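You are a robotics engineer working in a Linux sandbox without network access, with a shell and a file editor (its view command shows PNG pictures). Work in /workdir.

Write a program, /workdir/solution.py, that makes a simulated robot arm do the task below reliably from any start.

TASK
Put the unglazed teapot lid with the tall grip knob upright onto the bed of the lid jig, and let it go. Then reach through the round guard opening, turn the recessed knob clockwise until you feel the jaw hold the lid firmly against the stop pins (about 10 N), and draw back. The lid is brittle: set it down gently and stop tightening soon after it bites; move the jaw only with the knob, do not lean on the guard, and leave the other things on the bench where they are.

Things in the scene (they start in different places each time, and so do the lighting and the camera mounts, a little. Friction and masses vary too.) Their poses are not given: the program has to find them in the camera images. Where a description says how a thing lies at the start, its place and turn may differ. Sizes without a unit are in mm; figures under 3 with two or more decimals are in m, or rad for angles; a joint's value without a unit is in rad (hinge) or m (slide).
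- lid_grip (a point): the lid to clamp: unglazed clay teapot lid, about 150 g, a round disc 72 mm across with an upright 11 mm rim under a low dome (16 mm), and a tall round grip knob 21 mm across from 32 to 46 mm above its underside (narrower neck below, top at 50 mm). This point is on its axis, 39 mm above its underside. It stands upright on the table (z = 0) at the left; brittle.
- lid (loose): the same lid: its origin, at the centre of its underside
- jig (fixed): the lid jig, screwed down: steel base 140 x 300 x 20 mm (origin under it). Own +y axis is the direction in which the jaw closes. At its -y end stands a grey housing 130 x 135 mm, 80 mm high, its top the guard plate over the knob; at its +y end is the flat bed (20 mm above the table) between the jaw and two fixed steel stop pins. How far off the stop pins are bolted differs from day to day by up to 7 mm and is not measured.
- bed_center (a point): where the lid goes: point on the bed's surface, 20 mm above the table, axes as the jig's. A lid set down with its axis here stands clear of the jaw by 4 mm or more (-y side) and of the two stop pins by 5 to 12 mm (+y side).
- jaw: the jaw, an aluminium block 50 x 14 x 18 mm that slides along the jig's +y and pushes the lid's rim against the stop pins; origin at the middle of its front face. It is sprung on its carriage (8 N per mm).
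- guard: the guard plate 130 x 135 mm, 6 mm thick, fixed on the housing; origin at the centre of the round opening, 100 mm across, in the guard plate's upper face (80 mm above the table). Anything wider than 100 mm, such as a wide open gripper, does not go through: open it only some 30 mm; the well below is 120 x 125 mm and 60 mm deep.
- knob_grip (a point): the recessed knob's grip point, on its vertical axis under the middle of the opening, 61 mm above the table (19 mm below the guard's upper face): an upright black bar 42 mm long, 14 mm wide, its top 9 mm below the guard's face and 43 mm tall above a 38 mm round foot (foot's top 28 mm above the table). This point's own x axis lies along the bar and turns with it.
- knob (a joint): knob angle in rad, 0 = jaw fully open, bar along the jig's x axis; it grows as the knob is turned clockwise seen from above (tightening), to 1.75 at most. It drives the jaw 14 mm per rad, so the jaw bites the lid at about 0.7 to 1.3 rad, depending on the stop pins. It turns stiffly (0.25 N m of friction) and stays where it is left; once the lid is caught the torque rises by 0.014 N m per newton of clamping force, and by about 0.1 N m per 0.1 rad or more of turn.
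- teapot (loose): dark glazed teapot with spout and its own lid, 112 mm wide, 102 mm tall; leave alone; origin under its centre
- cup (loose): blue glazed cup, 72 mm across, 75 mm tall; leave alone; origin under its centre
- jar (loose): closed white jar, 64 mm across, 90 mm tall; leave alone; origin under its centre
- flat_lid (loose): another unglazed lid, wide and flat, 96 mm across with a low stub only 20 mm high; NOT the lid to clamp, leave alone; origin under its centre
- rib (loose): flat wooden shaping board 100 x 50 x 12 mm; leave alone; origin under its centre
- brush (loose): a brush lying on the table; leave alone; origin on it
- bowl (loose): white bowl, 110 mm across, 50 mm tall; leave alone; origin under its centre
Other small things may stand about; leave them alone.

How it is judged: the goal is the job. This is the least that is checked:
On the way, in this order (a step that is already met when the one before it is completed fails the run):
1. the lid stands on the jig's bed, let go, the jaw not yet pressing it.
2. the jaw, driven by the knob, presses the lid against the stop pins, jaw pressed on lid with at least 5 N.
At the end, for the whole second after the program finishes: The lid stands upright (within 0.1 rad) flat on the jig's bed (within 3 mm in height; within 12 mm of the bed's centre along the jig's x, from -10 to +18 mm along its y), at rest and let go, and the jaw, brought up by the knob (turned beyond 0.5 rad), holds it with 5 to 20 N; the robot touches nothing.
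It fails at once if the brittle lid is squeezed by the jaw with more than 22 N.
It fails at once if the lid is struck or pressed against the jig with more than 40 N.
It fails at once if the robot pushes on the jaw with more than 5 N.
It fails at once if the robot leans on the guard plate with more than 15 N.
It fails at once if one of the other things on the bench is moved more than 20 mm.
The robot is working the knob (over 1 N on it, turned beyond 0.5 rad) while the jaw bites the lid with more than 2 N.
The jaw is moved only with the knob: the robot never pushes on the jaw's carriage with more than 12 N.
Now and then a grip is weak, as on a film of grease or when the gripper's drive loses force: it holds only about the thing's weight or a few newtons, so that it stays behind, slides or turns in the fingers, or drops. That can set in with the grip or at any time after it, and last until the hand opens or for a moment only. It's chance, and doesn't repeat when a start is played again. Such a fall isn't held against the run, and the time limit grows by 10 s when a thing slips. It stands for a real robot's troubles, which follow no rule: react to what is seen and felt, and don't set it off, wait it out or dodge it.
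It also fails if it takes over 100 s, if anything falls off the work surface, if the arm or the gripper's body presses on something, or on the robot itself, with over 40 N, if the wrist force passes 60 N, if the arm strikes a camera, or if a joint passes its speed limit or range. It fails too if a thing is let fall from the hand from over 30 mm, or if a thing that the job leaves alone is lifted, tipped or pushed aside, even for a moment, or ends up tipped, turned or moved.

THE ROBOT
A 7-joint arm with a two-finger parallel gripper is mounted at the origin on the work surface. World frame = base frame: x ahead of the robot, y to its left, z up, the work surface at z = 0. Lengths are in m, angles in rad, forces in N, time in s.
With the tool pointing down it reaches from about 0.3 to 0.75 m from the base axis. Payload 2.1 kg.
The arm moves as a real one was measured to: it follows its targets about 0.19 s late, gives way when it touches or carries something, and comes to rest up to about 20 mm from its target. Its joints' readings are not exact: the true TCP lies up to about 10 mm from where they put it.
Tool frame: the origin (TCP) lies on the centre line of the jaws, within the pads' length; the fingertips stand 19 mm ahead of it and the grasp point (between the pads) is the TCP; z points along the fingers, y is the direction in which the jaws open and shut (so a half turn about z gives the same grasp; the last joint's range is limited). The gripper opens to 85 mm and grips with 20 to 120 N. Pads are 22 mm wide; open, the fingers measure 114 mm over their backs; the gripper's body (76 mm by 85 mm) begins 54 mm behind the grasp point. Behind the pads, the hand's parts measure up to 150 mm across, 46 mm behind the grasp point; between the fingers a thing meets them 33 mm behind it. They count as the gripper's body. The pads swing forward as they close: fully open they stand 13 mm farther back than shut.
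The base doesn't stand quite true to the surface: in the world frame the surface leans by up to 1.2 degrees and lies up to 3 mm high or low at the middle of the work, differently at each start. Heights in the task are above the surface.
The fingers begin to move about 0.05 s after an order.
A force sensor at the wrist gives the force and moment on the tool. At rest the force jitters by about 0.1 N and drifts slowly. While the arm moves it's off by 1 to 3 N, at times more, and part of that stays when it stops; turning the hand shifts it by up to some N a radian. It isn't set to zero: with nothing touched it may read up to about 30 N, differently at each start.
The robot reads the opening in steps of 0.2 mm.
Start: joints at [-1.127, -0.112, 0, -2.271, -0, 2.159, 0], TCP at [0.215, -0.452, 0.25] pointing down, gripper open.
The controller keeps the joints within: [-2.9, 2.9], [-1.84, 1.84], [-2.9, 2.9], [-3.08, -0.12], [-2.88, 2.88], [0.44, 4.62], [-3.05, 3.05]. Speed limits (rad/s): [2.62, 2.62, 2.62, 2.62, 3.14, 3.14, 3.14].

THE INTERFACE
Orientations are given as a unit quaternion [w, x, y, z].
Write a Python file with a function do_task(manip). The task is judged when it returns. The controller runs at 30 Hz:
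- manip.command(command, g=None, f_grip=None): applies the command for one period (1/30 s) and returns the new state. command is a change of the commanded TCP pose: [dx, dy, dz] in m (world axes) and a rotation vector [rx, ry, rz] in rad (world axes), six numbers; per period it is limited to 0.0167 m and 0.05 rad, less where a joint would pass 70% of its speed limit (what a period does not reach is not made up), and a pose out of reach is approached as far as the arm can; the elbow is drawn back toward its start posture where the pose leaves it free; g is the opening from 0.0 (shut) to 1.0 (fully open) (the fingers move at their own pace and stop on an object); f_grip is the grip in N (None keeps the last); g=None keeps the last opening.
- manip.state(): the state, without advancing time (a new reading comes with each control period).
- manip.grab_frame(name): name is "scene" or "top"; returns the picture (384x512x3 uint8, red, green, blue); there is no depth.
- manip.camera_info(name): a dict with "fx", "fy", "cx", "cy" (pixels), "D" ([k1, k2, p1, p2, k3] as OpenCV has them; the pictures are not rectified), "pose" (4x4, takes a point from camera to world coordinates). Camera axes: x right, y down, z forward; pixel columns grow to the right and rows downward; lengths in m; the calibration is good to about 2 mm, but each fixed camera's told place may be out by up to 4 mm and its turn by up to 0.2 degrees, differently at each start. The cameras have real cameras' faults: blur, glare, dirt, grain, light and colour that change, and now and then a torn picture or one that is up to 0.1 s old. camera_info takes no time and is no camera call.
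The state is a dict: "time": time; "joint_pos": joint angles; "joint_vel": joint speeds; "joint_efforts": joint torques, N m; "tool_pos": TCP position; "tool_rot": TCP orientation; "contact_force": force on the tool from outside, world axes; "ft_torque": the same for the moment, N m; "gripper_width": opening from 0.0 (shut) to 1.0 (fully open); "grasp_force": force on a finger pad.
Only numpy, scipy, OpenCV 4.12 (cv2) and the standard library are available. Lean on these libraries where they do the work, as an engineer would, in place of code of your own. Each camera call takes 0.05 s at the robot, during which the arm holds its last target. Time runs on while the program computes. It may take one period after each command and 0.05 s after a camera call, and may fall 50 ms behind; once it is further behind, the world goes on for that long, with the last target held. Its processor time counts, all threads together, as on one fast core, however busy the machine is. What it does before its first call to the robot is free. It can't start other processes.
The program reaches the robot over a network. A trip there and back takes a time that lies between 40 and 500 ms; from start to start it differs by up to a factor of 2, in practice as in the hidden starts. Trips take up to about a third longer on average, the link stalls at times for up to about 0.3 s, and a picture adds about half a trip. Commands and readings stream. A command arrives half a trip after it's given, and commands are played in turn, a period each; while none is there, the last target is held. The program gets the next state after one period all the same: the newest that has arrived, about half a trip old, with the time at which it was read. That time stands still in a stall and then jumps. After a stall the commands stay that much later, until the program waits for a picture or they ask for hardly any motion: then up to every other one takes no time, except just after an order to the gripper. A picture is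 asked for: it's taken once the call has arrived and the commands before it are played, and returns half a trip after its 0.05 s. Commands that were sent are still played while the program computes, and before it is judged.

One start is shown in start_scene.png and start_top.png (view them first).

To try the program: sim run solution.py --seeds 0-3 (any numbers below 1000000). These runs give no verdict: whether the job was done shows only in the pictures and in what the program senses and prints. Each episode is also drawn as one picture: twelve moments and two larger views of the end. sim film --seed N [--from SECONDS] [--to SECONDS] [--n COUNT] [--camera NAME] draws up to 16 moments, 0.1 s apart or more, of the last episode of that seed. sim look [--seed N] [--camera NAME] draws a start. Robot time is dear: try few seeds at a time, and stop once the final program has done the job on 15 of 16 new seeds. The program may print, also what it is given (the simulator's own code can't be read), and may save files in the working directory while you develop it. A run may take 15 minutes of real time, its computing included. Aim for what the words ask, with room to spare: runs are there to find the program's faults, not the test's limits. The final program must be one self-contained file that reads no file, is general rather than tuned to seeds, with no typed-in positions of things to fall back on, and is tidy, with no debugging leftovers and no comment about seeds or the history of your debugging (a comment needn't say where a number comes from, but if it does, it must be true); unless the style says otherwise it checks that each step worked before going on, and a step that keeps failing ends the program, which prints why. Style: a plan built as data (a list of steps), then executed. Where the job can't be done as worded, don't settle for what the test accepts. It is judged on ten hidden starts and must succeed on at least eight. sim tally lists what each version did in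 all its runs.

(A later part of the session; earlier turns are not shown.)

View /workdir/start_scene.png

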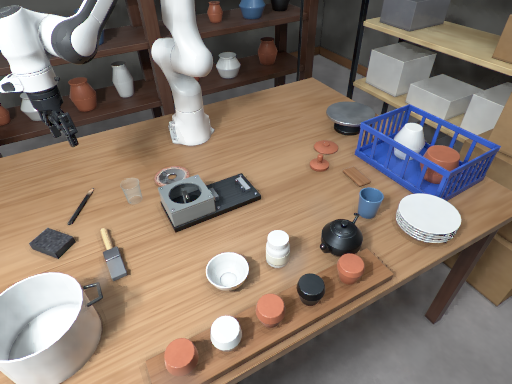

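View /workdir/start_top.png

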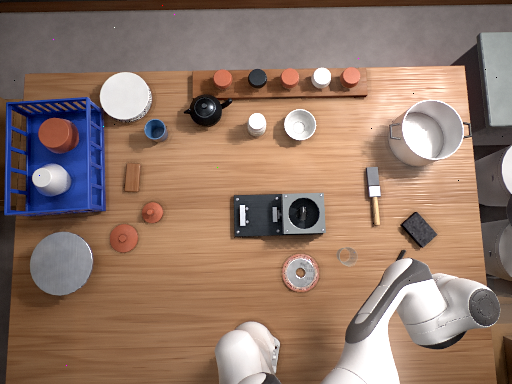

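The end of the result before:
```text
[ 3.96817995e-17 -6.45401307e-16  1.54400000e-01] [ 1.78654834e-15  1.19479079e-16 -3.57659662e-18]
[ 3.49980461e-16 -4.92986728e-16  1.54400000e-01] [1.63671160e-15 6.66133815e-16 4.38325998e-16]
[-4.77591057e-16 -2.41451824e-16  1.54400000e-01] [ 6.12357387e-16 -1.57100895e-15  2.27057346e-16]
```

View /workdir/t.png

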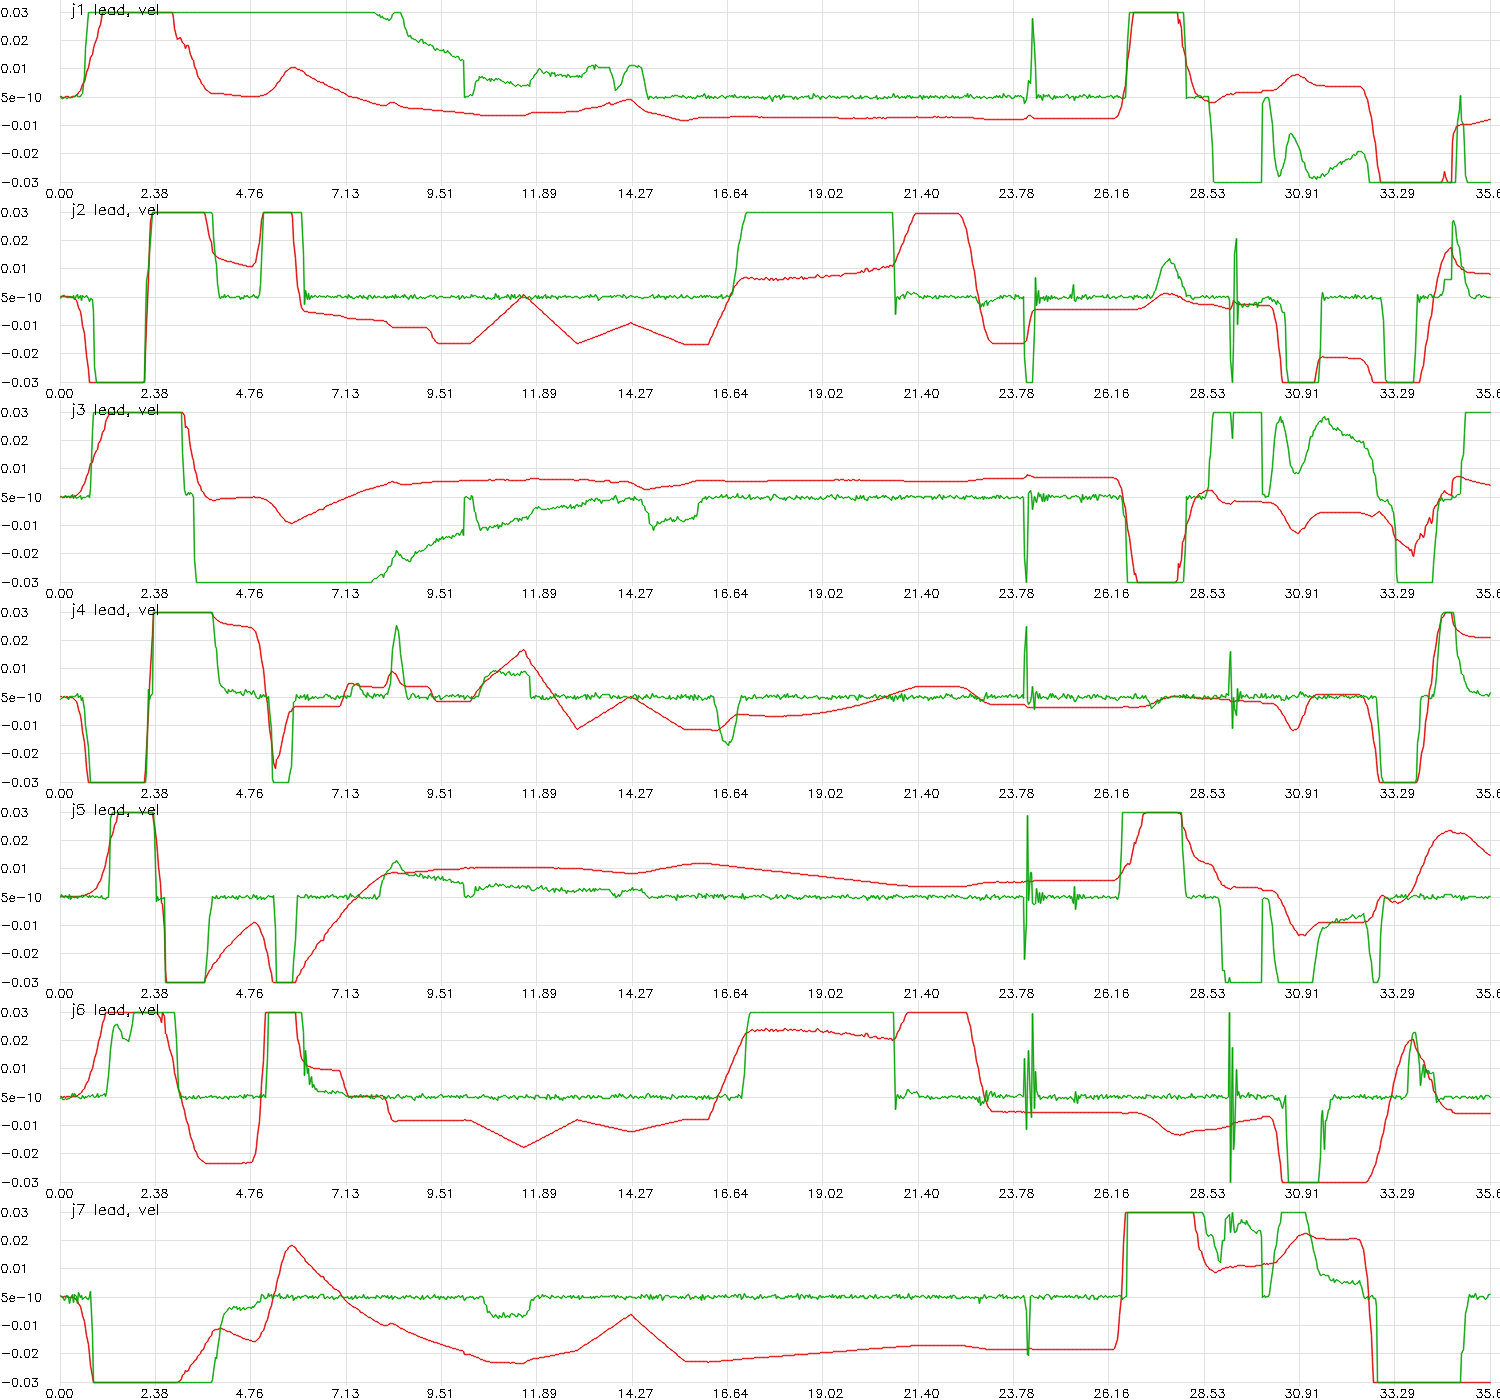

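```bash
cd /workdir; cat > solution.py <<'E'
"""Put the teapot lid on the jig's bed and clamp it with the recessed knob.

The top camera finds jig and lid, heights are taken by touch, the scene camera lines the held lid up
with the bed, and the wrist torque tells the clamping force. PLAN, at the end, lists the steps.
Units: m, rad, N, s.
"""
from collections import Counter, deque, namedtuple

import cv2
import numpy as np
from scipy.ndimage import map_coordinates
from scipy.optimize import least_squares, linprog
from scipy.spatial import cKDTree
from scipy.spatial.transform import Rotation

UP = np.array([0.0, 0.0, 1.0])

# The jig, in a frame with the jig's axes and its origin on the table under the guard opening.
BED_Z, GUARD_Z, OPENING_R = 0.020, 0.080, 0.050
BASE = np.array([[-0.070, -0.070, 0.0], [0.070, 0.230, BED_Z]])
HOUSING = np.array([[-0.065, -0.0675, 0.0], [0.065, 0.0675, GUARD_Z]])
JAW = np.array([[-0.025, 0.0845, BED_Z], [0.025, 0.0985, 0.038]])
STOPS = np.array([[-0.035, 0.180, BED_Z], [0.035, 0.206, 0.038]])
BED_CENTRE = np.array([0.0, 0.1405, BED_Z])
KNOB_GRIP = np.array([0.0, 0.0, 0.063])
BAR_WIDTH = 0.014
KNOB_FREE, KNOB_LAST = 0.55, 1.6      # the jaw cannot bite before the first angle and must by the second
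TORQUE_PER_N = 0.014
JAW_N_PER_RAD = 112.0
CLAMP_N = 10.5

# The lid.
LID_R, LID_RIM, LID_TOP, HEAD_Z, HEAD_WIDTH = 0.036, 0.011, 0.050, 0.039, 0.021
HOLD_Z = 0.044                        # the TCP's height above the underside of the held lid
CARRY_Z, CARRY_HIGH_Z = 0.055, 0.125  # the underside's height on a free path, and over tall things

# The hand.
PERIOD = 1 / 30
FULL_OPENING, LID_OPENING, KNOB_OPENING = 0.085, 0.056, 0.032
FINGERTIP = 0.019                     # shut fingertips, ahead of the TCP
DOME_TOUCH_Z = 0.0275                 # the TCP's height when fingers at LID_OPENING rest on the dome
TRAVEL_Z = 0.16


class Failure(Exception):
    """A step did not do what it should."""


class LidLost(Failure):
    """The lid is neither in the hand nor where it was meant to be."""


class Frame:
    """A rigid pose."""

    def __init__(self, pos, rot):
        self.pos, self.rot = np.array(pos, float), rot

    def out(self, points):
        return self.rot.apply(points) + self.pos

    def into(self, points):
        return self.rot.inv().apply(points - self.pos)

    @property
    def yaw(self):
        return self.rot.as_euler("ZYX")[0]


def turn(yaw):
    return Rotation.from_rotvec(UP * yaw)


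def at_height(point, z):
    return np.array([point[0], point[1], z])


def wrap(angle, period=2 * np.pi):
    return (angle + period / 2) % period - period / 2


# ---------------------------------------------------------------- vision

class View:
    """The median of a few pictures, with the camera's calibration."""

    def __init__(self, info, frames):
        self.image = np.median(frames, axis=0).astype(np.float32)
        self.K = np.array([[info["fx"], 0, info["cx"]], [0, info["fy"], info["cy"]], [0, 0, 1.0]])
        self.D = np.asarray(info["D"], float)
        pose = np.asarray(info["pose"])
        self.eye, self.axes = pose[:3, 3], pose[:3, :3]
        self.red, green, self.blue = cv2.split(self.image)
        self.redness = (self.red - green) / (self.red + green + 60.0)

    def project(self, points):
        local = (np.reshape(points, (-1, 3)) - self.eye) @ self.axes
        if self.D.any():
            pixels = cv2.projectPoints(local, np.zeros(3), np.zeros(3), self.K, self.D)[0]
        else:
            pixels = (local / local[:, 2:]) @ self.K[:2].T
        return pixels.reshape(np.shape(points)[:-1] + (2,))

    def sample(self, layer, points):
        pixels = self.project(points)
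        return map_coordinates(layer, [pixels[..., 1], pixels[..., 0]], order=1, mode="nearest")


def bench_grid(z, step):
    """World points on a level plane that covers the arm's reach."""
    x, y = np.mgrid[0.1:0.9:step, -0.6:0.6:step]
    return np.dstack([x, y, np.full_like(x, z)])


def circle(radius, z, count):
    """Points on a level circle, and their outward directions."""
    angle = np.linspace(0, 2 * np.pi, count, endpoint=False)
    outward = np.c_[np.cos(angle), np.sin(angle), 0 * angle]
    return radius * outward + UP * z, outward


def rectangle(box, spacing=0.006):
    """Points along the top edges of a box, and their outward directions."""
    points, outward = [], []
    for axis in (0, 1):
        run = np.arange(box[0, 1 - axis] + 0.006, box[1, 1 - axis] - 0.005, spacing)
        for side in (0, 1):
            edge = np.tile(box[1], (len(run), 1))
            edge[:, axis], edge[:, 1 - axis] = box[side, axis], run
            points.append(edge)
            outward.append(np.tile(np.eye(3)[axis] * (2 * side - 1), (len(run), 1)))
    return np.concatenate(points), np.concatenate(outward)


def over(box, points, margin=0.0):
    """Which points lie within the box's footprint."""
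    return np.all((points[..., :2] > box[0, :2] - margin) & (points[..., :2] < box[1, :2] + margin), axis=-1)


def behind_housing(points, eye):
    """Which points the housing hides from the eye, or nearly so (jig frame)."""
    ends = ((HOUSING + [[-0.004], [0.004]])[:, None] - points) / (eye - points)
    return np.maximum(ends.min(axis=0).max(axis=1), 0.0) < ends.max(axis=0).min(axis=1)


def facing(points, outward, eye):
    """Cosine between each outward direction and the line to the eye."""
    rays = eye - points
    return np.sum(rays * outward, axis=1) / np.linalg.norm(rays, axis=1)


def find_edges(layer, pixels, normals, reach):
    """Along each normal, the offset in pixels at which the layer falls fastest, and by how much."""
    offsets = np.arange(-reach - 0.75, reach + 0.76, 0.25)
    along = normals[:, ::-1] * [1, -1]
    profile = 0.0
    for side in (-1.0, 0.0, 1.0):
        at = (pixels + side * along)[:, None] + offsets[:, None] * normals[:, None]
        profile = profile + map_coordinates(layer, [at[..., 1], at[..., 0]], order=1, mode="nearest") / 3
    fall, offsets = profile[:, :-6] - profile[:, 6:], offsets[3:-3]
    peak = fall.max(axis=1)
    near = np.abs(offsets - offsets[fall.argmax(axis=1), None]) < 1.3
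    weight = np.clip(fall - 0.6 * peak[:, None], 0, None) * near + 1e-12
    return weight @ offsets / weight.sum(axis=1), peak


def fit_outline(view, outline, spread, reaches):
    """Fit a model's parameters, which start at zero and vary by about `spread`, to the edges in a view.

    outline(params) gives groups of (layer, points, outward directions, trust); the layer falls outward.
    Returns the parameters and the share of the trusted outline that lies on an edge.
    """
    spread = np.asarray(spread, float)
    params = np.zeros(len(spread))
    for reach in reaches:
        found = []
        for layer, points, outward, trust in outline(params):
            pixels = view.project(points)
            tangent = view.project(points + 1e-3 * np.cross(UP, outward)) - pixels
            normals = tangent[:, ::-1] * [1, -1] / np.linalg.norm(tangent, axis=1, keepdims=True)
            normals *= np.sign(np.sum(normals * (view.project(points + 1e-3 * outward) - pixels), axis=1))[:, None]
            offset, strength = find_edges(layer, pixels, normals, reach)
            typical = max(np.median(strength[trust > 0]), 1e-6) if trust.any() else 1.0
            found.append((pixels + offset[:, None] * normals, normals, np.clip(strength / typical, 0, 1), trust))
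        edges, normals, strength, trust = map(np.concatenate, zip(*found))

        def misfit(p):
            points = np.concatenate([group[1] for group in outline(p)])
            return np.sum((view.project(points) - edges) * normals, axis=1)

        params = least_squares(lambda p: np.r_[misfit(p) * strength * trust, 0.3 * p / spread], params,
                               x_scale=spread, loss="soft_l1", f_scale=0.25, max_nfev=10).x
    return params, np.average((np.abs(misfit(params)) < 0.8) & (strength > 0.3), weights=trust)


def search_jig(view):
    """Rough pose of the jig: a bright plate with a dark opening, next to a dark bed."""
    step = 0.005
    grid = bench_grid(GUARD_Z, step)
    blue, red = (np.sqrt(view.sample(layer, grid)) for layer in (view.blue, view.red))
    u, v = np.mgrid[-48:49, -48:49] * step
    best, pose = -1.0, None
    for yaw in np.arange(-np.pi, np.pi, 0.1):
        x, y = u * np.cos(yaw) + v * np.sin(yaw), v * np.cos(yaw) - u * np.sin(yaw)
        hole = np.hypot(x, y) < OPENING_R
        plate = (np.abs(x) < 0.063) & (np.abs(y) < 0.065) & ~hole
        bed = (np.abs(x) < 0.063) & (y > 0.07) & (y < 0.215)
        around = (np.abs(x) < 0.09) & (y > 0.07) & (y < 0.23) & ~bed
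        score = 1.0
        for layer, bright, dark in ((blue, plate, hole), (red, around, bed)):
            kernel = (bright / bright.sum() - dark / dark.sum()).astype(np.float32)
            score = score * np.clip(cv2.filter2D(layer, -1, kernel), 0, None)
        peak = np.unravel_index(score.argmax(), score.shape)
        if score[peak] > best:
            best, pose = score[peak], Frame(at_height(grid[peak], 0.0), turn(yaw))
    return pose


def fit_jig(view, guess):
    """The jig's pose as this camera sees it, from the outlines of opening, guard plate, base and jaw."""
    eye = guess.into(view.eye)
    hole, plate, base, jaw = circle(OPENING_R, GUARD_Z, 48), rectangle(HOUSING), rectangle(BASE), rectangle(JAW, 0.003)
    base[0][facing(*base, eye) > 0, 2] = 0.0
    # An edge with a side face showing next to it is trusted less. The last entry: is the inside bright?
    groups = [(-view.blue, *hole, 1.0 * (facing(*hole, eye) > -0.1), -1),
              (view.blue, *plate, np.where(facing(*plate, eye) < 0.03, 1.0, 0.25), 1),
              (0.5 * view.blue - view.red, *base, 1.0 * ~behind_housing(base[0], eye), -1),
              (view.blue, *jaw, 1.0 * ((facing(*jaw, eye) < 0.03) & ~behind_housing(jaw[0], eye)), 1)]

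    def pose(p):
        return Frame(guess.pos + p[:3], Rotation.from_rotvec(p[3:6]) * guess.rot)

    def outline(p):
        frame = pose(p)
        return [(layer, frame.out(points + bright * p[6] * outward), frame.rot.apply(outward), trust)
                for layer, points, outward, trust, bright in groups]

    params, quality = fit_outline(view, outline, [0.02, 0.02, 0.004, 0.008, 0.008, 0.1, 0.0005], (5, 3, 1.5, 1.5))
    return pose(params), quality


def search_lid(view):
    """Rough place of a red disc of the lid's size within the arm's reach, and its contrast."""
    step = 0.003
    grid = bench_grid(BED_Z, step)
    redness = view.sample(view.redness, grid)
    redness = np.maximum(redness, np.median(redness))
    u, v = np.mgrid[-16:17, -16:17] * step
    radius, sector = np.hypot(u, v), np.floor(np.arctan2(v, u) * 4 / np.pi) % 8

    def mean(mask):
        return cv2.filter2D(redness, -1, (mask / mask.sum()).astype(np.float32))

    inner, outer = (radius > 0.018) & (radius < LID_R - 0.002), (radius > LID_R + 0.003) & (radius < 0.047)
    contrast = np.sort([mean(inner & (sector == k)) - mean(outer & (sector == k)) for k in range(8)], axis=0)
    score = contrast[:4].mean(axis=0) * (np.hypot(grid[..., 0], grid[..., 1]) < 0.78)
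    peak = np.unravel_index(score.argmax(), score.shape)
    return grid[peak], score[peak]


def fit_lid(view, jig, guess, held=False):
    """The centre of the upright lid's underside at the guess's height (jig frame), from its rim's outline."""
    eye = jig.into(view.eye)
    rim, outward = circle(LID_R, LID_RIM, 48)
    toward = facing(guess + rim, outward, eye)
    rim[toward > 0, 2] = 0.0
    trust = 1.0 * (~behind_housing(guess + rim, eye) & (toward > (-0.25 if held else -0.6)))

    def outline(p):
        points = guess + [p[0], p[1], 0] + rim + p[2] * outward
        return [(view.redness, jig.out(points), jig.rot.apply(outward), trust)]

    params, quality = fit_outline(view, outline, [0.03, 0.03, 0.0005], (7, 3, 1.5, 1.5))
    centre = guess + [params[0], params[1], 0]
    disc = centre + rim[trust > 0]
    inside, outside = (view.sample(view.redness, jig.out(disc + d * outward[trust > 0])) for d in (-0.007, 0.007))
    return centre, quality * (np.median(inside - outside) > 0.03)


def resting_plane(centre):
    """Height and slope of the lid's underside when it lies at this place on or beside the jig (jig frame)."""
    offsets = np.concatenate([circle(r, 0.0, 36)[0] for r in np.linspace(0.004, LID_R - 0.003, 8)])
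    floor = np.max([over(box, centre + offsets) * box[1, 2] for box in (BASE, HOUSING, JAW, STOPS)], axis=0)
    plane = linprog([1, 0, 0], A_ub=-np.c_[np.ones(len(offsets)), offsets[:, :2]], b_ub=-floor, bounds=(None, None)).x
    return plane[0], plane[1:]


def tall_things(view, jig):
    """A search tree over the places that show neither wood, clay nor the jig."""
    grid = bench_grid(0.05, 0.004)
    warmth = cv2.GaussianBlur(view.sample((view.red - view.blue) / (view.red + view.blue + 30.0), grid), (0, 0), 1.0)
    mask = cv2.morphologyEx(np.uint8(warmth < 0.35 * np.median(warmth)), cv2.MORPH_OPEN, np.ones((2, 2)))
    points = grid[mask > 0]
    return cKDTree(points[~over(BASE, jig.into(points), 0.02), :2])


# ---------------------------------------------------------------- the arm

class Arm:
    """Moves the TCP, pointing down, and trims its target so that the measured pose follows the goal."""

    FRICTION_LEAD = 0.003     # the target runs this far ahead of the goal, against the joints' friction
    MAX_TRIM = 0.025

    def __init__(self, manip):
        self.manip = manip
        self.state = manip.state()
        self.target = self.pose
        self.goal, self.yaw = self.pose.pos, self.pose.yaw
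        self.trim, self.lead = np.zeros(3), np.zeros(3)
        self.opening, self.grip = FULL_OPENING, 20.0
        self.lag = 0.4
        self.goals = deque([self.goal], maxlen=60)
        self.recent = deque([self.state], maxlen=6)
        self.watch = None

    @property
    def pose(self):
        return Frame(self.state["tool_pos"], Rotation.from_quat(self.state["tool_rot"], scalar_first=True))

    @property
    def pos(self):
        return np.array(self.state["tool_pos"])

    @property
    def width(self):
        return self.state["gripper_width"] * FULL_OPENING

    def mean(self, key, count=6):
        return np.mean([state[key] for state in list(self.recent)[-count:]], axis=0)

    def look(self, camera, count=3):
        """A view from a camera. The time between pictures also tells how late the link is."""
        frames, times = [], []
        for _ in range(count):
            frames.append(self.manip.grab_frame(camera))
            times.append(self.manip.state()["time"])
        self.lag += 0.5 * (0.22 + np.clip((np.min(np.diff(times)) - 0.05) / 1.5, 0.05, 0.7) - self.lag)
        self.state = self.manip.state()
        return View(self.manip.camera_info(camera), frames)

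    def tick(self, servo=(1, 1, 1)):
        """One control period. `servo` says along which axes the trim is adjusted."""
        shift = self.goal - self.goals[-1]
        distance = np.linalg.norm(shift)
        if distance > 0:
            self.lead += min(1.0, distance / 0.002) * (self.FRICTION_LEAD * shift / distance - self.lead)
        self.goals.append(self.goal)
        target = Frame(self.goal + self.trim + self.lead, turn(self.yaw) * Rotation.from_rotvec([np.pi, 0, 0]))
        step = target.pos - self.target.pos
        step *= min(1.0, 0.016 / (np.linalg.norm(step) + 1e-12))
        spin = (target.rot * self.target.rot.inv()).as_rotvec()
        spin *= min(1.0, 0.049 / (np.linalg.norm(spin) + 1e-12))
        self.target = Frame(self.target.pos + step, Rotation.from_rotvec(spin) * self.target.rot)
        before = self.state["time"]
        self.state = self.manip.command(np.r_[step, spin], self.opening / FULL_OPENING, self.grip)
        if self.state["time"] > before:
            self.recent.append(self.state)
            due = self.goals[max(0, len(self.goals) - 1 - round(self.lag / PERIOD))]
            if np.linalg.norm(self.goal - due) < 0.04 * self.lag:
                error = np.clip(due - self.pos, -0.006, 0.006)
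                self.trim = np.clip(self.trim + error * servo * 0.75 * PERIOD / self.lag, -self.MAX_TRIM, self.MAX_TRIM)
        if self.watch:
            self.watch()

    def wait(self, duration, servo=(1, 1, 1)):
        for _ in range(round(duration / PERIOD)):
            self.tick(servo)

    def move(self, goal, yaw=None, speed=0.3, via=None):
        """A smooth move, straight or curving toward `via`, at the given mean speed."""
        start, start_yaw = self.goal, self.yaw
        yaw = start_yaw if yaw is None else yaw
        via = (start + goal) / 2 if via is None else via
        length = np.linalg.norm(via - start) + np.linalg.norm(goal - via)
        duration = max(length / speed, 2.5 * np.sqrt(length), abs(yaw - start_yaw) / 0.9, 0.2)
        for t in np.linspace(0, 1, round(duration / PERIOD) + 1)[1:]:
            u = t * t * (3 - 2 * t)
            self.goal = (1 - u) ** 2 * start + 2 * u * (1 - u) * via + u * u * goal
            self.yaw = start_yaw + u * (yaw - start_yaw)
            self.tick()

    def settle(self, tolerance, patience=2.5):
        """Wait until the TCP rests near its goal, or has had its time."""
        self.wait(self.lag)
        for _ in range(round(patience / PERIOD)):
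            speed = np.linalg.norm(self.pos - self.recent[0]["tool_pos"]) / 0.17
            if np.linalg.norm(self.pos - self.goal) < tolerance and speed < 0.005:
                break
            self.tick()

    def stay(self):
        """Take the present height as the goal's, to stop pressing."""
        self.goal = at_height(self.goal, self.pos[2])
        self.goals.extend([self.goal] * self.goals.maxlen)

    def descend(self, lowest, speed, force=2.5):
        """Go down until something is felt or the height `lowest` is reached. True if something was felt."""
        baseline = deque([self.mean("contact_force")[2]] * 15, maxlen=15)
        speed *= min(1.0, 0.45 / self.lag)
        while self.pos[2] > lowest + speed * self.lag:
            if self.goal[2] < lowest - 0.03:
                raise Failure("the arm does not follow downward")
            self.goal = self.goal - UP * speed * PERIOD
            self.tick((1, 1, 0))
            if self.mean("contact_force", 2)[2] - np.median(baseline) > force:
                self.wait(2 * PERIOD, (0, 0, 0))
                if self.mean("contact_force", 2)[2] - np.median(baseline) > 0.7 * force:
                    self.stay()
                    return True
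            baseline.append(self.state["contact_force"][2])
        return False

    def set_opening(self, opening, grip=20.0, rate=0.06, servo=(0, 0, 0)):
        """Move the fingers at a gentle pace and wait for the reading to catch up."""
        self.grip = grip
        start = self.width
        for self.opening in np.linspace(start, opening, round(abs(opening - start) / rate / PERIOD) + 2)[1:]:
            self.tick(servo)
        self.wait(self.lag, servo)

    def near_yaw(self, yaw):
        """The yaw of the same grasp that keeps the last joint closest to the middle of its range."""
        bearing = np.arctan2(self.goal[1], self.goal[0])
        return bearing + wrap(yaw - bearing, np.pi)

    def rise(self, z=TRAVEL_Z):
        if self.goal[2] < z:
            self.move(at_height(self.goal, z), speed=0.12)


# ---------------------------------------------------------------- the steps

class Job:
    """The steps, and what they find out. Each raises Failure unless it sees or feels that it worked."""

    def __init__(self, manip):
        self.arm = Arm(manip)
        self.lookout = (self.arm.goal, self.arm.yaw)
        self.top = None             # the latest view from above, while nothing has been moved since
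        self.jig_top = None         # the jig in the top camera's, the scene camera's and the arm's coordinates
        self.jig_scene = None
        self.jig = None
        self.obstacles = None
        self.lid = None             # where the lid's underside rests, in the arm's coordinates
        self.lid_slope = None
        self.knob_angle = 0.0
        self.knob_friction = None
        self.torque_zero = None

    def find_jig(self):
        self.top = self.arm.look("top")
        self.jig_top, top_quality = fit_jig(self.top, search_jig(self.top))
        self.jig_scene, scene_quality = fit_jig(self.arm.look("scene"), self.jig_top)
        if min(top_quality, scene_quality) < 0.6 or np.linalg.norm(self.jig_top.pos - self.jig_scene.pos) > 0.03:
            raise Failure("the two cameras do not show the jig clearly in one place")
        yaw = self.jig_top.yaw + wrap(self.jig_scene.yaw - self.jig_top.yaw) / 2
        self.jig = Frame(at_height(self.jig_top.pos, 0.0), turn(yaw))
        self.obstacles = tall_things(self.top, self.jig_top)

    def feel_bed(self):
        arm = self.arm
        spot = self.jig.out(BED_CENTRE) + UP * FINGERTIP
        arm.opening = 0.0
        arm.move(spot + UP * 0.03, wrap(self.jig.yaw, np.pi), via=at_height(spot, 0.3))
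        arm.settle(0.005, 0.5)
        if not arm.descend(spot[2] - 0.03, 0.025):
            raise Failure("no bed felt")
        self.jig.pos += UP * (arm.pos[2] - spot[2])

    def find_lid(self):
        arm = self.arm
        if self.top is None:
            arm.set_opening(KNOB_OPENING, rate=0.15)
            arm.rise()
            arm.move(*self.lookout, speed=0.4)
            self.top = arm.look("top")
        view, self.top = self.top, None
        rough, contrast = search_lid(view)
        centre = self.jig_top.into(rough)
        for _ in range(2):
            centre[2], slope = resting_plane(centre)
            centre, quality = fit_lid(view, self.jig_top, centre)
        if contrast < 0.02 or quality < 0.5:
            raise Failure("the lid is not seen standing on the bench")
        self.lid, self.lid_slope = self.jig.out(centre), self.jig.rot.apply(np.r_[slope, 0.0])

    def free_yaws(self):
        """Two hand yaws a quarter turn apart that keep the knuckles away from tall things, the freer first."""
        def room(yaw):
            knuckles = self.lid + np.outer([-0.07, 0.07], turn(yaw).apply([0, 1, 0]))
            return min(self.obstacles.query(knuckles[:, :2])[0].min(), 0.05)

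        bearing = np.arctan2(self.lid[1], self.lid[0])
        pairs = [(bearing + a, bearing + a - np.sign(a) * np.pi / 2) for a in (0.8, -0.8, 1.1, -1.1, 0.5, -0.5, 1.4, -1.4, 0.2, -0.2)]
        return max(pairs, key=lambda pair: 2 * room(pair[0]) + room(pair[1]))

    def centre_lid(self):
        """Feel the lid's height, then nudge it to the middle of the fingers across the direction of the grip."""
        arm = self.arm
        first, second = self.free_yaws()
        if np.linalg.norm(self.lid_slope) > 0.12:
            return self.reach_leaning_lid()
        above = self.lid + UP * (LID_TOP + FINGERTIP + 0.01)
        arm.rise(0.11)
        arm.opening = LID_OPENING
        arm.move(at_height(above, TRAVEL_Z - 0.02), first, via=at_height((arm.goal + above) / 2, 0.25))
        arm.move(above)
        arm.settle(0.004, 1.0)
        if arm.descend(self.lid[2] + DOME_TOUCH_Z + 0.018, 0.035, 4.0):
            raise LidLost("the fingers met something above the lid's dome")
        if not arm.descend(self.lid[2] + DOME_TOUCH_Z - 0.022, 0.018):
            raise LidLost("no lid felt")
        self.lid[2] = arm.pos[2] - DOME_TOUCH_Z
        arm.move(self.lid + UP * HOLD_Z)
        arm.settle(0.003, 1.5)
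        arm.set_opening(HEAD_WIDTH + 0.0015)
        self.lid[:2] = arm.pos[:2]
        arm.set_opening(LID_OPENING - 0.006, rate=0.15)
        arm.move(self.lid + UP * HOLD_Z, second)
        arm.settle(0.002, 1.5)

    def reach_leaning_lid(self):
        """Come down astride the head of a lid that leans on the jig, so that closing the fingers rights it."""
        arm = self.arm
        axis = (UP - self.lid_slope) / np.linalg.norm(UP - self.lid_slope)
        grip = self.lid + axis * HEAD_Z + UP * 0.008
        arm.rise()
        arm.opening = LID_OPENING - 0.006
        arm.move(at_height(grip, TRAVEL_Z), wrap(np.arctan2(axis[1], axis[0]) + np.pi / 2, np.pi))
        arm.move(grip + UP * 0.035)
        arm.settle(0.002, 1.5)
        if arm.descend(grip[2], 0.02):
            arm.move(arm.goal + UP * 0.006)
        arm.settle(0.003, 1.0)
        self.lid = arm.pos - UP * (HEAD_Z + 0.008)

    def check_held(self):
        if self.arm.width < HEAD_WIDTH - 0.005:
            raise LidLost("the lid slipped out of the fingers")

    def grip_lid(self):
        arm = self.arm
        arm.set_opening(HEAD_WIDTH + 0.001)
        arm.opening, arm.grip = 0.0, 45.0
        arm.wait(arm.lag + 0.1, (0, 0, 0))
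        if abs(arm.width - HEAD_WIDTH) > 0.005:
            raise LidLost("the fingers did not close on the lid's knob")
        self.lid[:2] = arm.pos[:2]
        self.hang = arm.pos[2] - self.lid[2]

    def free_path(self, start, end):
        """The bend of the straightest path that keeps the lid clear of tall things, and the height to carry at."""
        u = np.linspace(0, 1, 30)[:, None]
        side = np.cross(UP, end - start) / (np.linalg.norm(end - start) + 1e-9)
        needed = min(LID_R + 0.03, self.obstacles.query([start[:2], end[:2]])[0].min() - 0.003)
        for bend in (0.0, 0.06, -0.06, 0.12, -0.12):
            via = (start + end) / 2 + bend * side
            path = (1 - u) ** 2 * start + 2 * u * (1 - u) * via + u * u * end
            crosses_housing = over(HOUSING, self.jig.into(path), LID_R + 0.01).any()
            if self.obstacles.query(path[:, :2])[0].min() > max(needed, LID_R + 0.012) and not crosses_housing:
                return via, CARRY_Z
        return (start + end) / 2, CARRY_HIGH_Z

    def carry(self, place):
        arm = self.arm
        via, height = self.free_path(at_height(arm.goal, 0.0), at_height(place, 0.0))
        floor = self.jig.pos[2] + self.hang
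        arm.watch = self.check_held
        arm.move(at_height(arm.goal, max(floor + height + 0.005, arm.goal[2] + 0.03)), speed=0.06)
        arm.move(at_height(place, floor + height), wrap(self.jig.yaw, np.pi), 0.18, at_height(via, floor + height + 0.01))
        if height > CARRY_Z:
            arm.move(at_height(place, floor + CARRY_Z), speed=0.08)

    def carry_lid(self):
        self.carry(self.jig.out(BED_CENTRE))
        self.arm.settle(0.004, 0.5)

    def sight_held_lid(self):
        """Correct the jig's place in the arm's coordinates by where the held lid is seen. Returns that (jig frame)."""
        view = self.arm.look("scene")
        self.check_held()
        underside = self.arm.pose.out(UP * self.hang)
        seen, quality = fit_lid(view, self.jig_scene, self.jig.into(underside), held=True)
        if quality < 0.5:
            raise Failure("the lid is not seen upright under the hand")
        self.jig.pos += underside - self.jig.out(seen)
        return seen

    def set_lid_down(self):
        arm = self.arm
        self.sight_held_lid()
        for _ in range(3):
            place = self.jig.out(BED_CENTRE) + UP * self.hang
            arm.move(at_height(place, min(arm.goal[2], place[2] + 0.028)))
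            arm.settle(0.0015, 1.5)
            if not arm.descend(place[2] - 0.015, 0.012, 2.0):
                raise Failure("no bed felt under the lid")
            if arm.pos[2] > place[2] + 0.006:
                raise Failure("the lid met something above the bed")
            self.hang += arm.pos[2] - place[2]
            miss = self.sight_held_lid() - BED_CENTRE
            print(f"lid on the bed, {1e3 * miss[0]:.1f} and {1e3 * miss[1]:.1f} mm off its centre")
            if abs(miss[0]) < 0.003 and abs(miss[1]) < 0.005:
                break
            arm.move(arm.goal + UP * 0.010)

    def regrip_lid(self):
        """Stand the lid where it came from and take hold of it afresh."""
        arm = self.arm
        self.carry(self.lid)
        arm.settle(0.004, 0.5)
        if not arm.descend(self.lid[2] + HOLD_Z - 0.02, 0.018, 2.0):
            raise LidLost("nothing felt under the lid")
        arm.watch = None
        arm.set_opening(LID_OPENING - 0.006)
        arm.move(self.lid + UP * HOLD_Z, arm.near_yaw(arm.yaw + np.pi / 2))
        arm.settle(0.002, 1.5)

    def check_on_bed(self):
        """Where the lid stands on the bed (jig frame), seen from the side."""
        view = self.arm.look("scene")
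        seen, quality = fit_lid(view, self.jig_scene, BED_CENTRE)
        miss = seen - BED_CENTRE
        if quality < 0.6 or abs(miss[0]) > 0.008 or not -0.008 < miss[1] < 0.016:
            raise LidLost("the lid does not stand between jaw and pins")
        return seen

    def release_lid(self):
        arm = self.arm
        arm.watch = None
        arm.set_opening(LID_OPENING - 0.012)
        arm.rise(self.jig.pos[2] + GUARD_Z + FINGERTIP + 0.025)
        arm.move(at_height(self.jig.pos, arm.goal[2]))
        print("released", self.check_on_bed() - BED_CENTRE)

    def knob_yaw(self, angle):
        return wrap(self.jig.yaw, np.pi) - angle

    def grip_knob(self):
        arm = self.arm
        grip = self.jig.out(KNOB_GRIP)
        arm.opening = KNOB_OPENING
        if arm.goal[2] > grip[2] + 0.015:
            arm.move(grip + UP * 0.037, self.knob_yaw(self.knob_angle))
            arm.settle(0.0025, 1.5)
            if arm.descend(grip[2], 0.025, 3.5):
                arm.move(grip + UP * 0.045)
                raise Failure("the fingers met something on the way to the knob")
        else:
            arm.wait(arm.lag, (0, 0, 0))
        arm.move(grip, self.knob_yaw(self.knob_angle))
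        arm.settle(0.003, 1.0)
        self.torque_zero = arm.mean("ft_torque")[2]
        arm.set_opening(BAR_WIDTH + 0.001)
        arm.opening, arm.grip = 0.0, 70.0
        arm.wait(arm.lag + 0.2, (0, 0, 0))
        if abs(arm.width - BAR_WIDTH) > 0.004:
            raise Failure("the fingers did not close on the knob's bar")

    def tighten(self):
        """Turn until the torque has risen above the knob's friction by what the clamping force asks."""
        arm = self.arm
        gripped, ordered = arm.width, self.knob_yaw(0.0) - arm.yaw
        free_torques, slack = [], 0.03
        while True:
            angle = wrap(self.knob_yaw(0.0) - arm.pose.yaw)
            torque = arm.mean("ft_torque", 3)[2] - self.torque_zero
            if arm.width > gripped + 0.0012:
                raise Failure("the knob turned in the fingers")
            self.knob_angle = angle
            if KNOB_FREE - 0.15 < angle < KNOB_FREE + 0.05:
                free_torques.append(torque)
                self.knob_friction = np.median(free_torques)
            force = (torque - self.knob_friction) / TORQUE_PER_N if angle > KNOB_FREE else 0.0
            if force > CLAMP_N - 1.0:
                break
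            if angle > KNOB_LAST:
                raise Failure("the jaw does not bite")
            if ordered < KNOB_FREE - 0.15:
                ordered += 0.35 * PERIOD
            else:
                limit = angle + slack + (CLAMP_N - max(force, 0.0)) / JAW_N_PER_RAD
                ordered += np.clip(limit - ordered, 0.015 * PERIOD, 0.12 * PERIOD)
            arm.yaw = self.knob_yaw(ordered)
            arm.tick((0, 0, 0))
        arm.wait(arm.lag + 0.2, (0, 0, 0))
        force = (arm.mean("ft_torque")[2] - self.torque_zero - self.knob_friction) / TORQUE_PER_N
        print(f"clamped with {force:.1f} N at {self.knob_angle:.2f} rad, friction {self.knob_friction:.3f}")

    def draw_back(self):
        arm = self.arm
        arm.set_opening(KNOB_OPENING)
        arm.move(arm.goal + UP * 0.05, speed=0.05)
        arm.rise(0.2)
        arm.settle(0.01, 0.5)
        print("end", self.check_on_bed() - BED_CENTRE)


# ---------------------------------------------------------------- the plan

Step = namedtuple("Step", "name action on_failure then", defaults=(None,))

PLAN = [
    Step("find the jig", Job.find_jig, "find the jig"),
    Step("feel the bed", Job.feel_bed, "feel the bed"),
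    Step("find the lid", Job.find_lid, "find the lid"),
    Step("centre the lid", Job.centre_lid, "find the lid"),
    Step("grip the lid", Job.grip_lid, "find the lid"),
    Step("carry the lid", Job.carry_lid, "find the lid"),
    Step("set the lid down", Job.set_lid_down, "regrip the lid"),
    Step("release the lid", Job.release_lid, "find the lid"),
    Step("grip the knob", Job.grip_knob, "grip the knob"),
    Step("tighten", Job.tighten, "grip the knob"),
    Step("draw back", Job.draw_back, "draw back", then="done"),
    Step("regrip the lid", Job.regrip_lid, "find the lid", then="grip the lid"),
]
MAX_FAILURES = 3


def do_task(manip):
    job = Job(manip)
    names = [step.name for step in PLAN]
    failures = Counter()
    name = names[0]
    while name != "done":
        index = names.index(name)
        step = PLAN[index]
        print(f"{job.arm.state['time']:5.1f} s  {name}")
        try:
            step.action(job)
            name = step.then or names[index + 1]
        except Failure as failure:
            job.arm.watch = None
            failures[name] += 1
            print(f"'{name}' failed: {failure}")
            if failures[name] >= MAX_FAILURES:
                print(f"Giving up: '{name}' keeps failing.")
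                return
            name = "find the lid" if isinstance(failure, LidLost) else step.on_failure
    print("The lid is clamped.")
E
cat > dev/rec_tail.py <<'E'

import pickle as _pk, os as _os
_do=do_task
class _Rec:
    def __init__(s,m): s.m=m;s.log=[];s.pics=[];s.job=None
    def state(s): return s.m.state()
    def camera_info(s,c): return s.m.camera_info(c)
    def grab_frame(s,c):
        f=s.m.grab_frame(c);s.pics.append((c,s.m.state(),f));return f
    def command(s,c,g=None,f=None):
        if HOOK: c,g,f=HOOK(s,c,g,f)
        st=s.m.command(c,g,f);a=s.job.arm
        s.log.append(dict(st,goal=a.goal.copy(),target=a.target.pos.copy(),yaw=a.yaw,g=g,lag=a.lag));return st
HOOK=None
_init=Job.__init__
def _i(self,m): m.job=self;_init(self,m)
Job.__init__=_i
def _truth(job,tag):
    a=job.arm;g,y=a.goal,a.yaw
    a.rise();a.move(*job.lookout,speed=.4);a.wait(.3);v=a.look('top')
    c,q=fit_lid(v,job.jig_top,BED_CENTRE);print(tag,'TOP lid',((c-BED_CENTRE)*1e3).round(1),round(q,2))
def do_task(m):
    r=_Rec(m);key=int(abs(m.state()['contact_force'][0])*10)
    try:
        _do(r)
        print('finished at',round(m.state()['time'],1),'lag',round(r.job.arm.lag,2))
        if TRUTH and m.state()['time']<92: _truth(r.job,'end')
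    finally:
        j=r.job;import time
        fn='dev/run_%d_%03d.pk'%(len([f for f in _os.listdir('dev') if f.startswith('run_')]),key);print(fn)
        _pk.dump(dict(log=r.log,pics=r.pics,info={c:m.camera_info(c) for c in('top','scene')}),open(fn,'wb'))
TRUTH=True
E
cat > dev/t5.py <<'E'
import sys;sys.path.insert(0,'..')
from solution import *
import pickle,glob,time
for f in sorted(glob.glob('p[0-9]*.pkl')):
    d=pickle.load(open(f,'rb'))
    T=View(d['top_i'],d['top'][:3]);S=View(d['scene_i'],d['scene'][:3])
    t=time.time();g=search_jig(T);t1=time.time();jt,q=fit_jig(T,g);t2=time.time();js,q2=fit_jig(S,jt)
    r,c=search_lid(T);ce=jt.into(r);ce[2],sl=resting_plane(ce);ce,ql=fit_lid(T,jt,ce);ob=tall_things(T,jt)
    print(jt.pos.round(4),jt.rot.as_euler('ZYX').round(3),round(q,2),'|',((js.pos-jt.pos)*1e3).round(1),js.rot.as_euler('ZYX').round(3),round(q2,2),round(t1-t,2),round(t2-t1,2),jt.out(ce).round(3),round(c,3),round(ql,2),sl,ob.query(jt.out(ce)[:2])[0].round(3))
E
cd dev; python3 t5.py; cd ..; cat solution.py dev/rec_tail.py > rec.py; sim run rec.py --seeds 3
```

```text
seed 3: ran (58.83 s, 0.24 s of it while the program computed)
  peaks (forces smoothed over 0.04 s; joint_speed as a share of its limit): {'wrist_N': 12.05, 'joint_speed': 0.4}
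  printed:
      0.0 s  find the jig
      1.5 s  feel the bed
      6.5 s  find the lid
      6.5 s  centre the lid
     19.5 s  grip the lid
     20.9 s  carry the lid
     24.4 s  set the lid down
    lid on the bed, -5.0 and 2.7 mm off its centre
    lid on the bed, -1.5 and 1.0 mm off its centre
     35.6 s  release the lid
    released [-0.00035959  0.00034411  0.        ]
     38.8 s  grip the knob
     43.5 s  tighten
    clamped with 10.3 N at 1.00 rad, friction 0.264
     51.1 s  draw back
    end [-0.00020299  0.00792949  0.        ]
    The lid is clamped.
    finished at 54.8 lag 0.34
    end TOP lid [1.  5.4 0. ] 0.96
    dev/run_0_026.pk
seed 3 drawn, picture: /workdir/pics/film_8_3.png
1 run
Traceback (most recent call last):
  File "/workdir/dev/t5.py", line 9, in <module>
    print(jt.pos.round(4),jt.rot.as_euler('ZYX').round(3),round(q,2),'|',((js.pos-jt.pos)*1e3).round(1),js.rot.as_euler('ZYX').round(3),round(q2,2),round(t1-t,2),round(t2-t1,2),jt.out(ce).round(3),round(c,3),round(ql,2),sl,ob.query(jt.out(ce)[:2])[0].round(3))
                                                                                                                                                                                                                               ^^^^^^^^^^^^^^^^^^^^^^^^^^^^^^^^^
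AttributeError: 'float' object has no attribute 'round'
```

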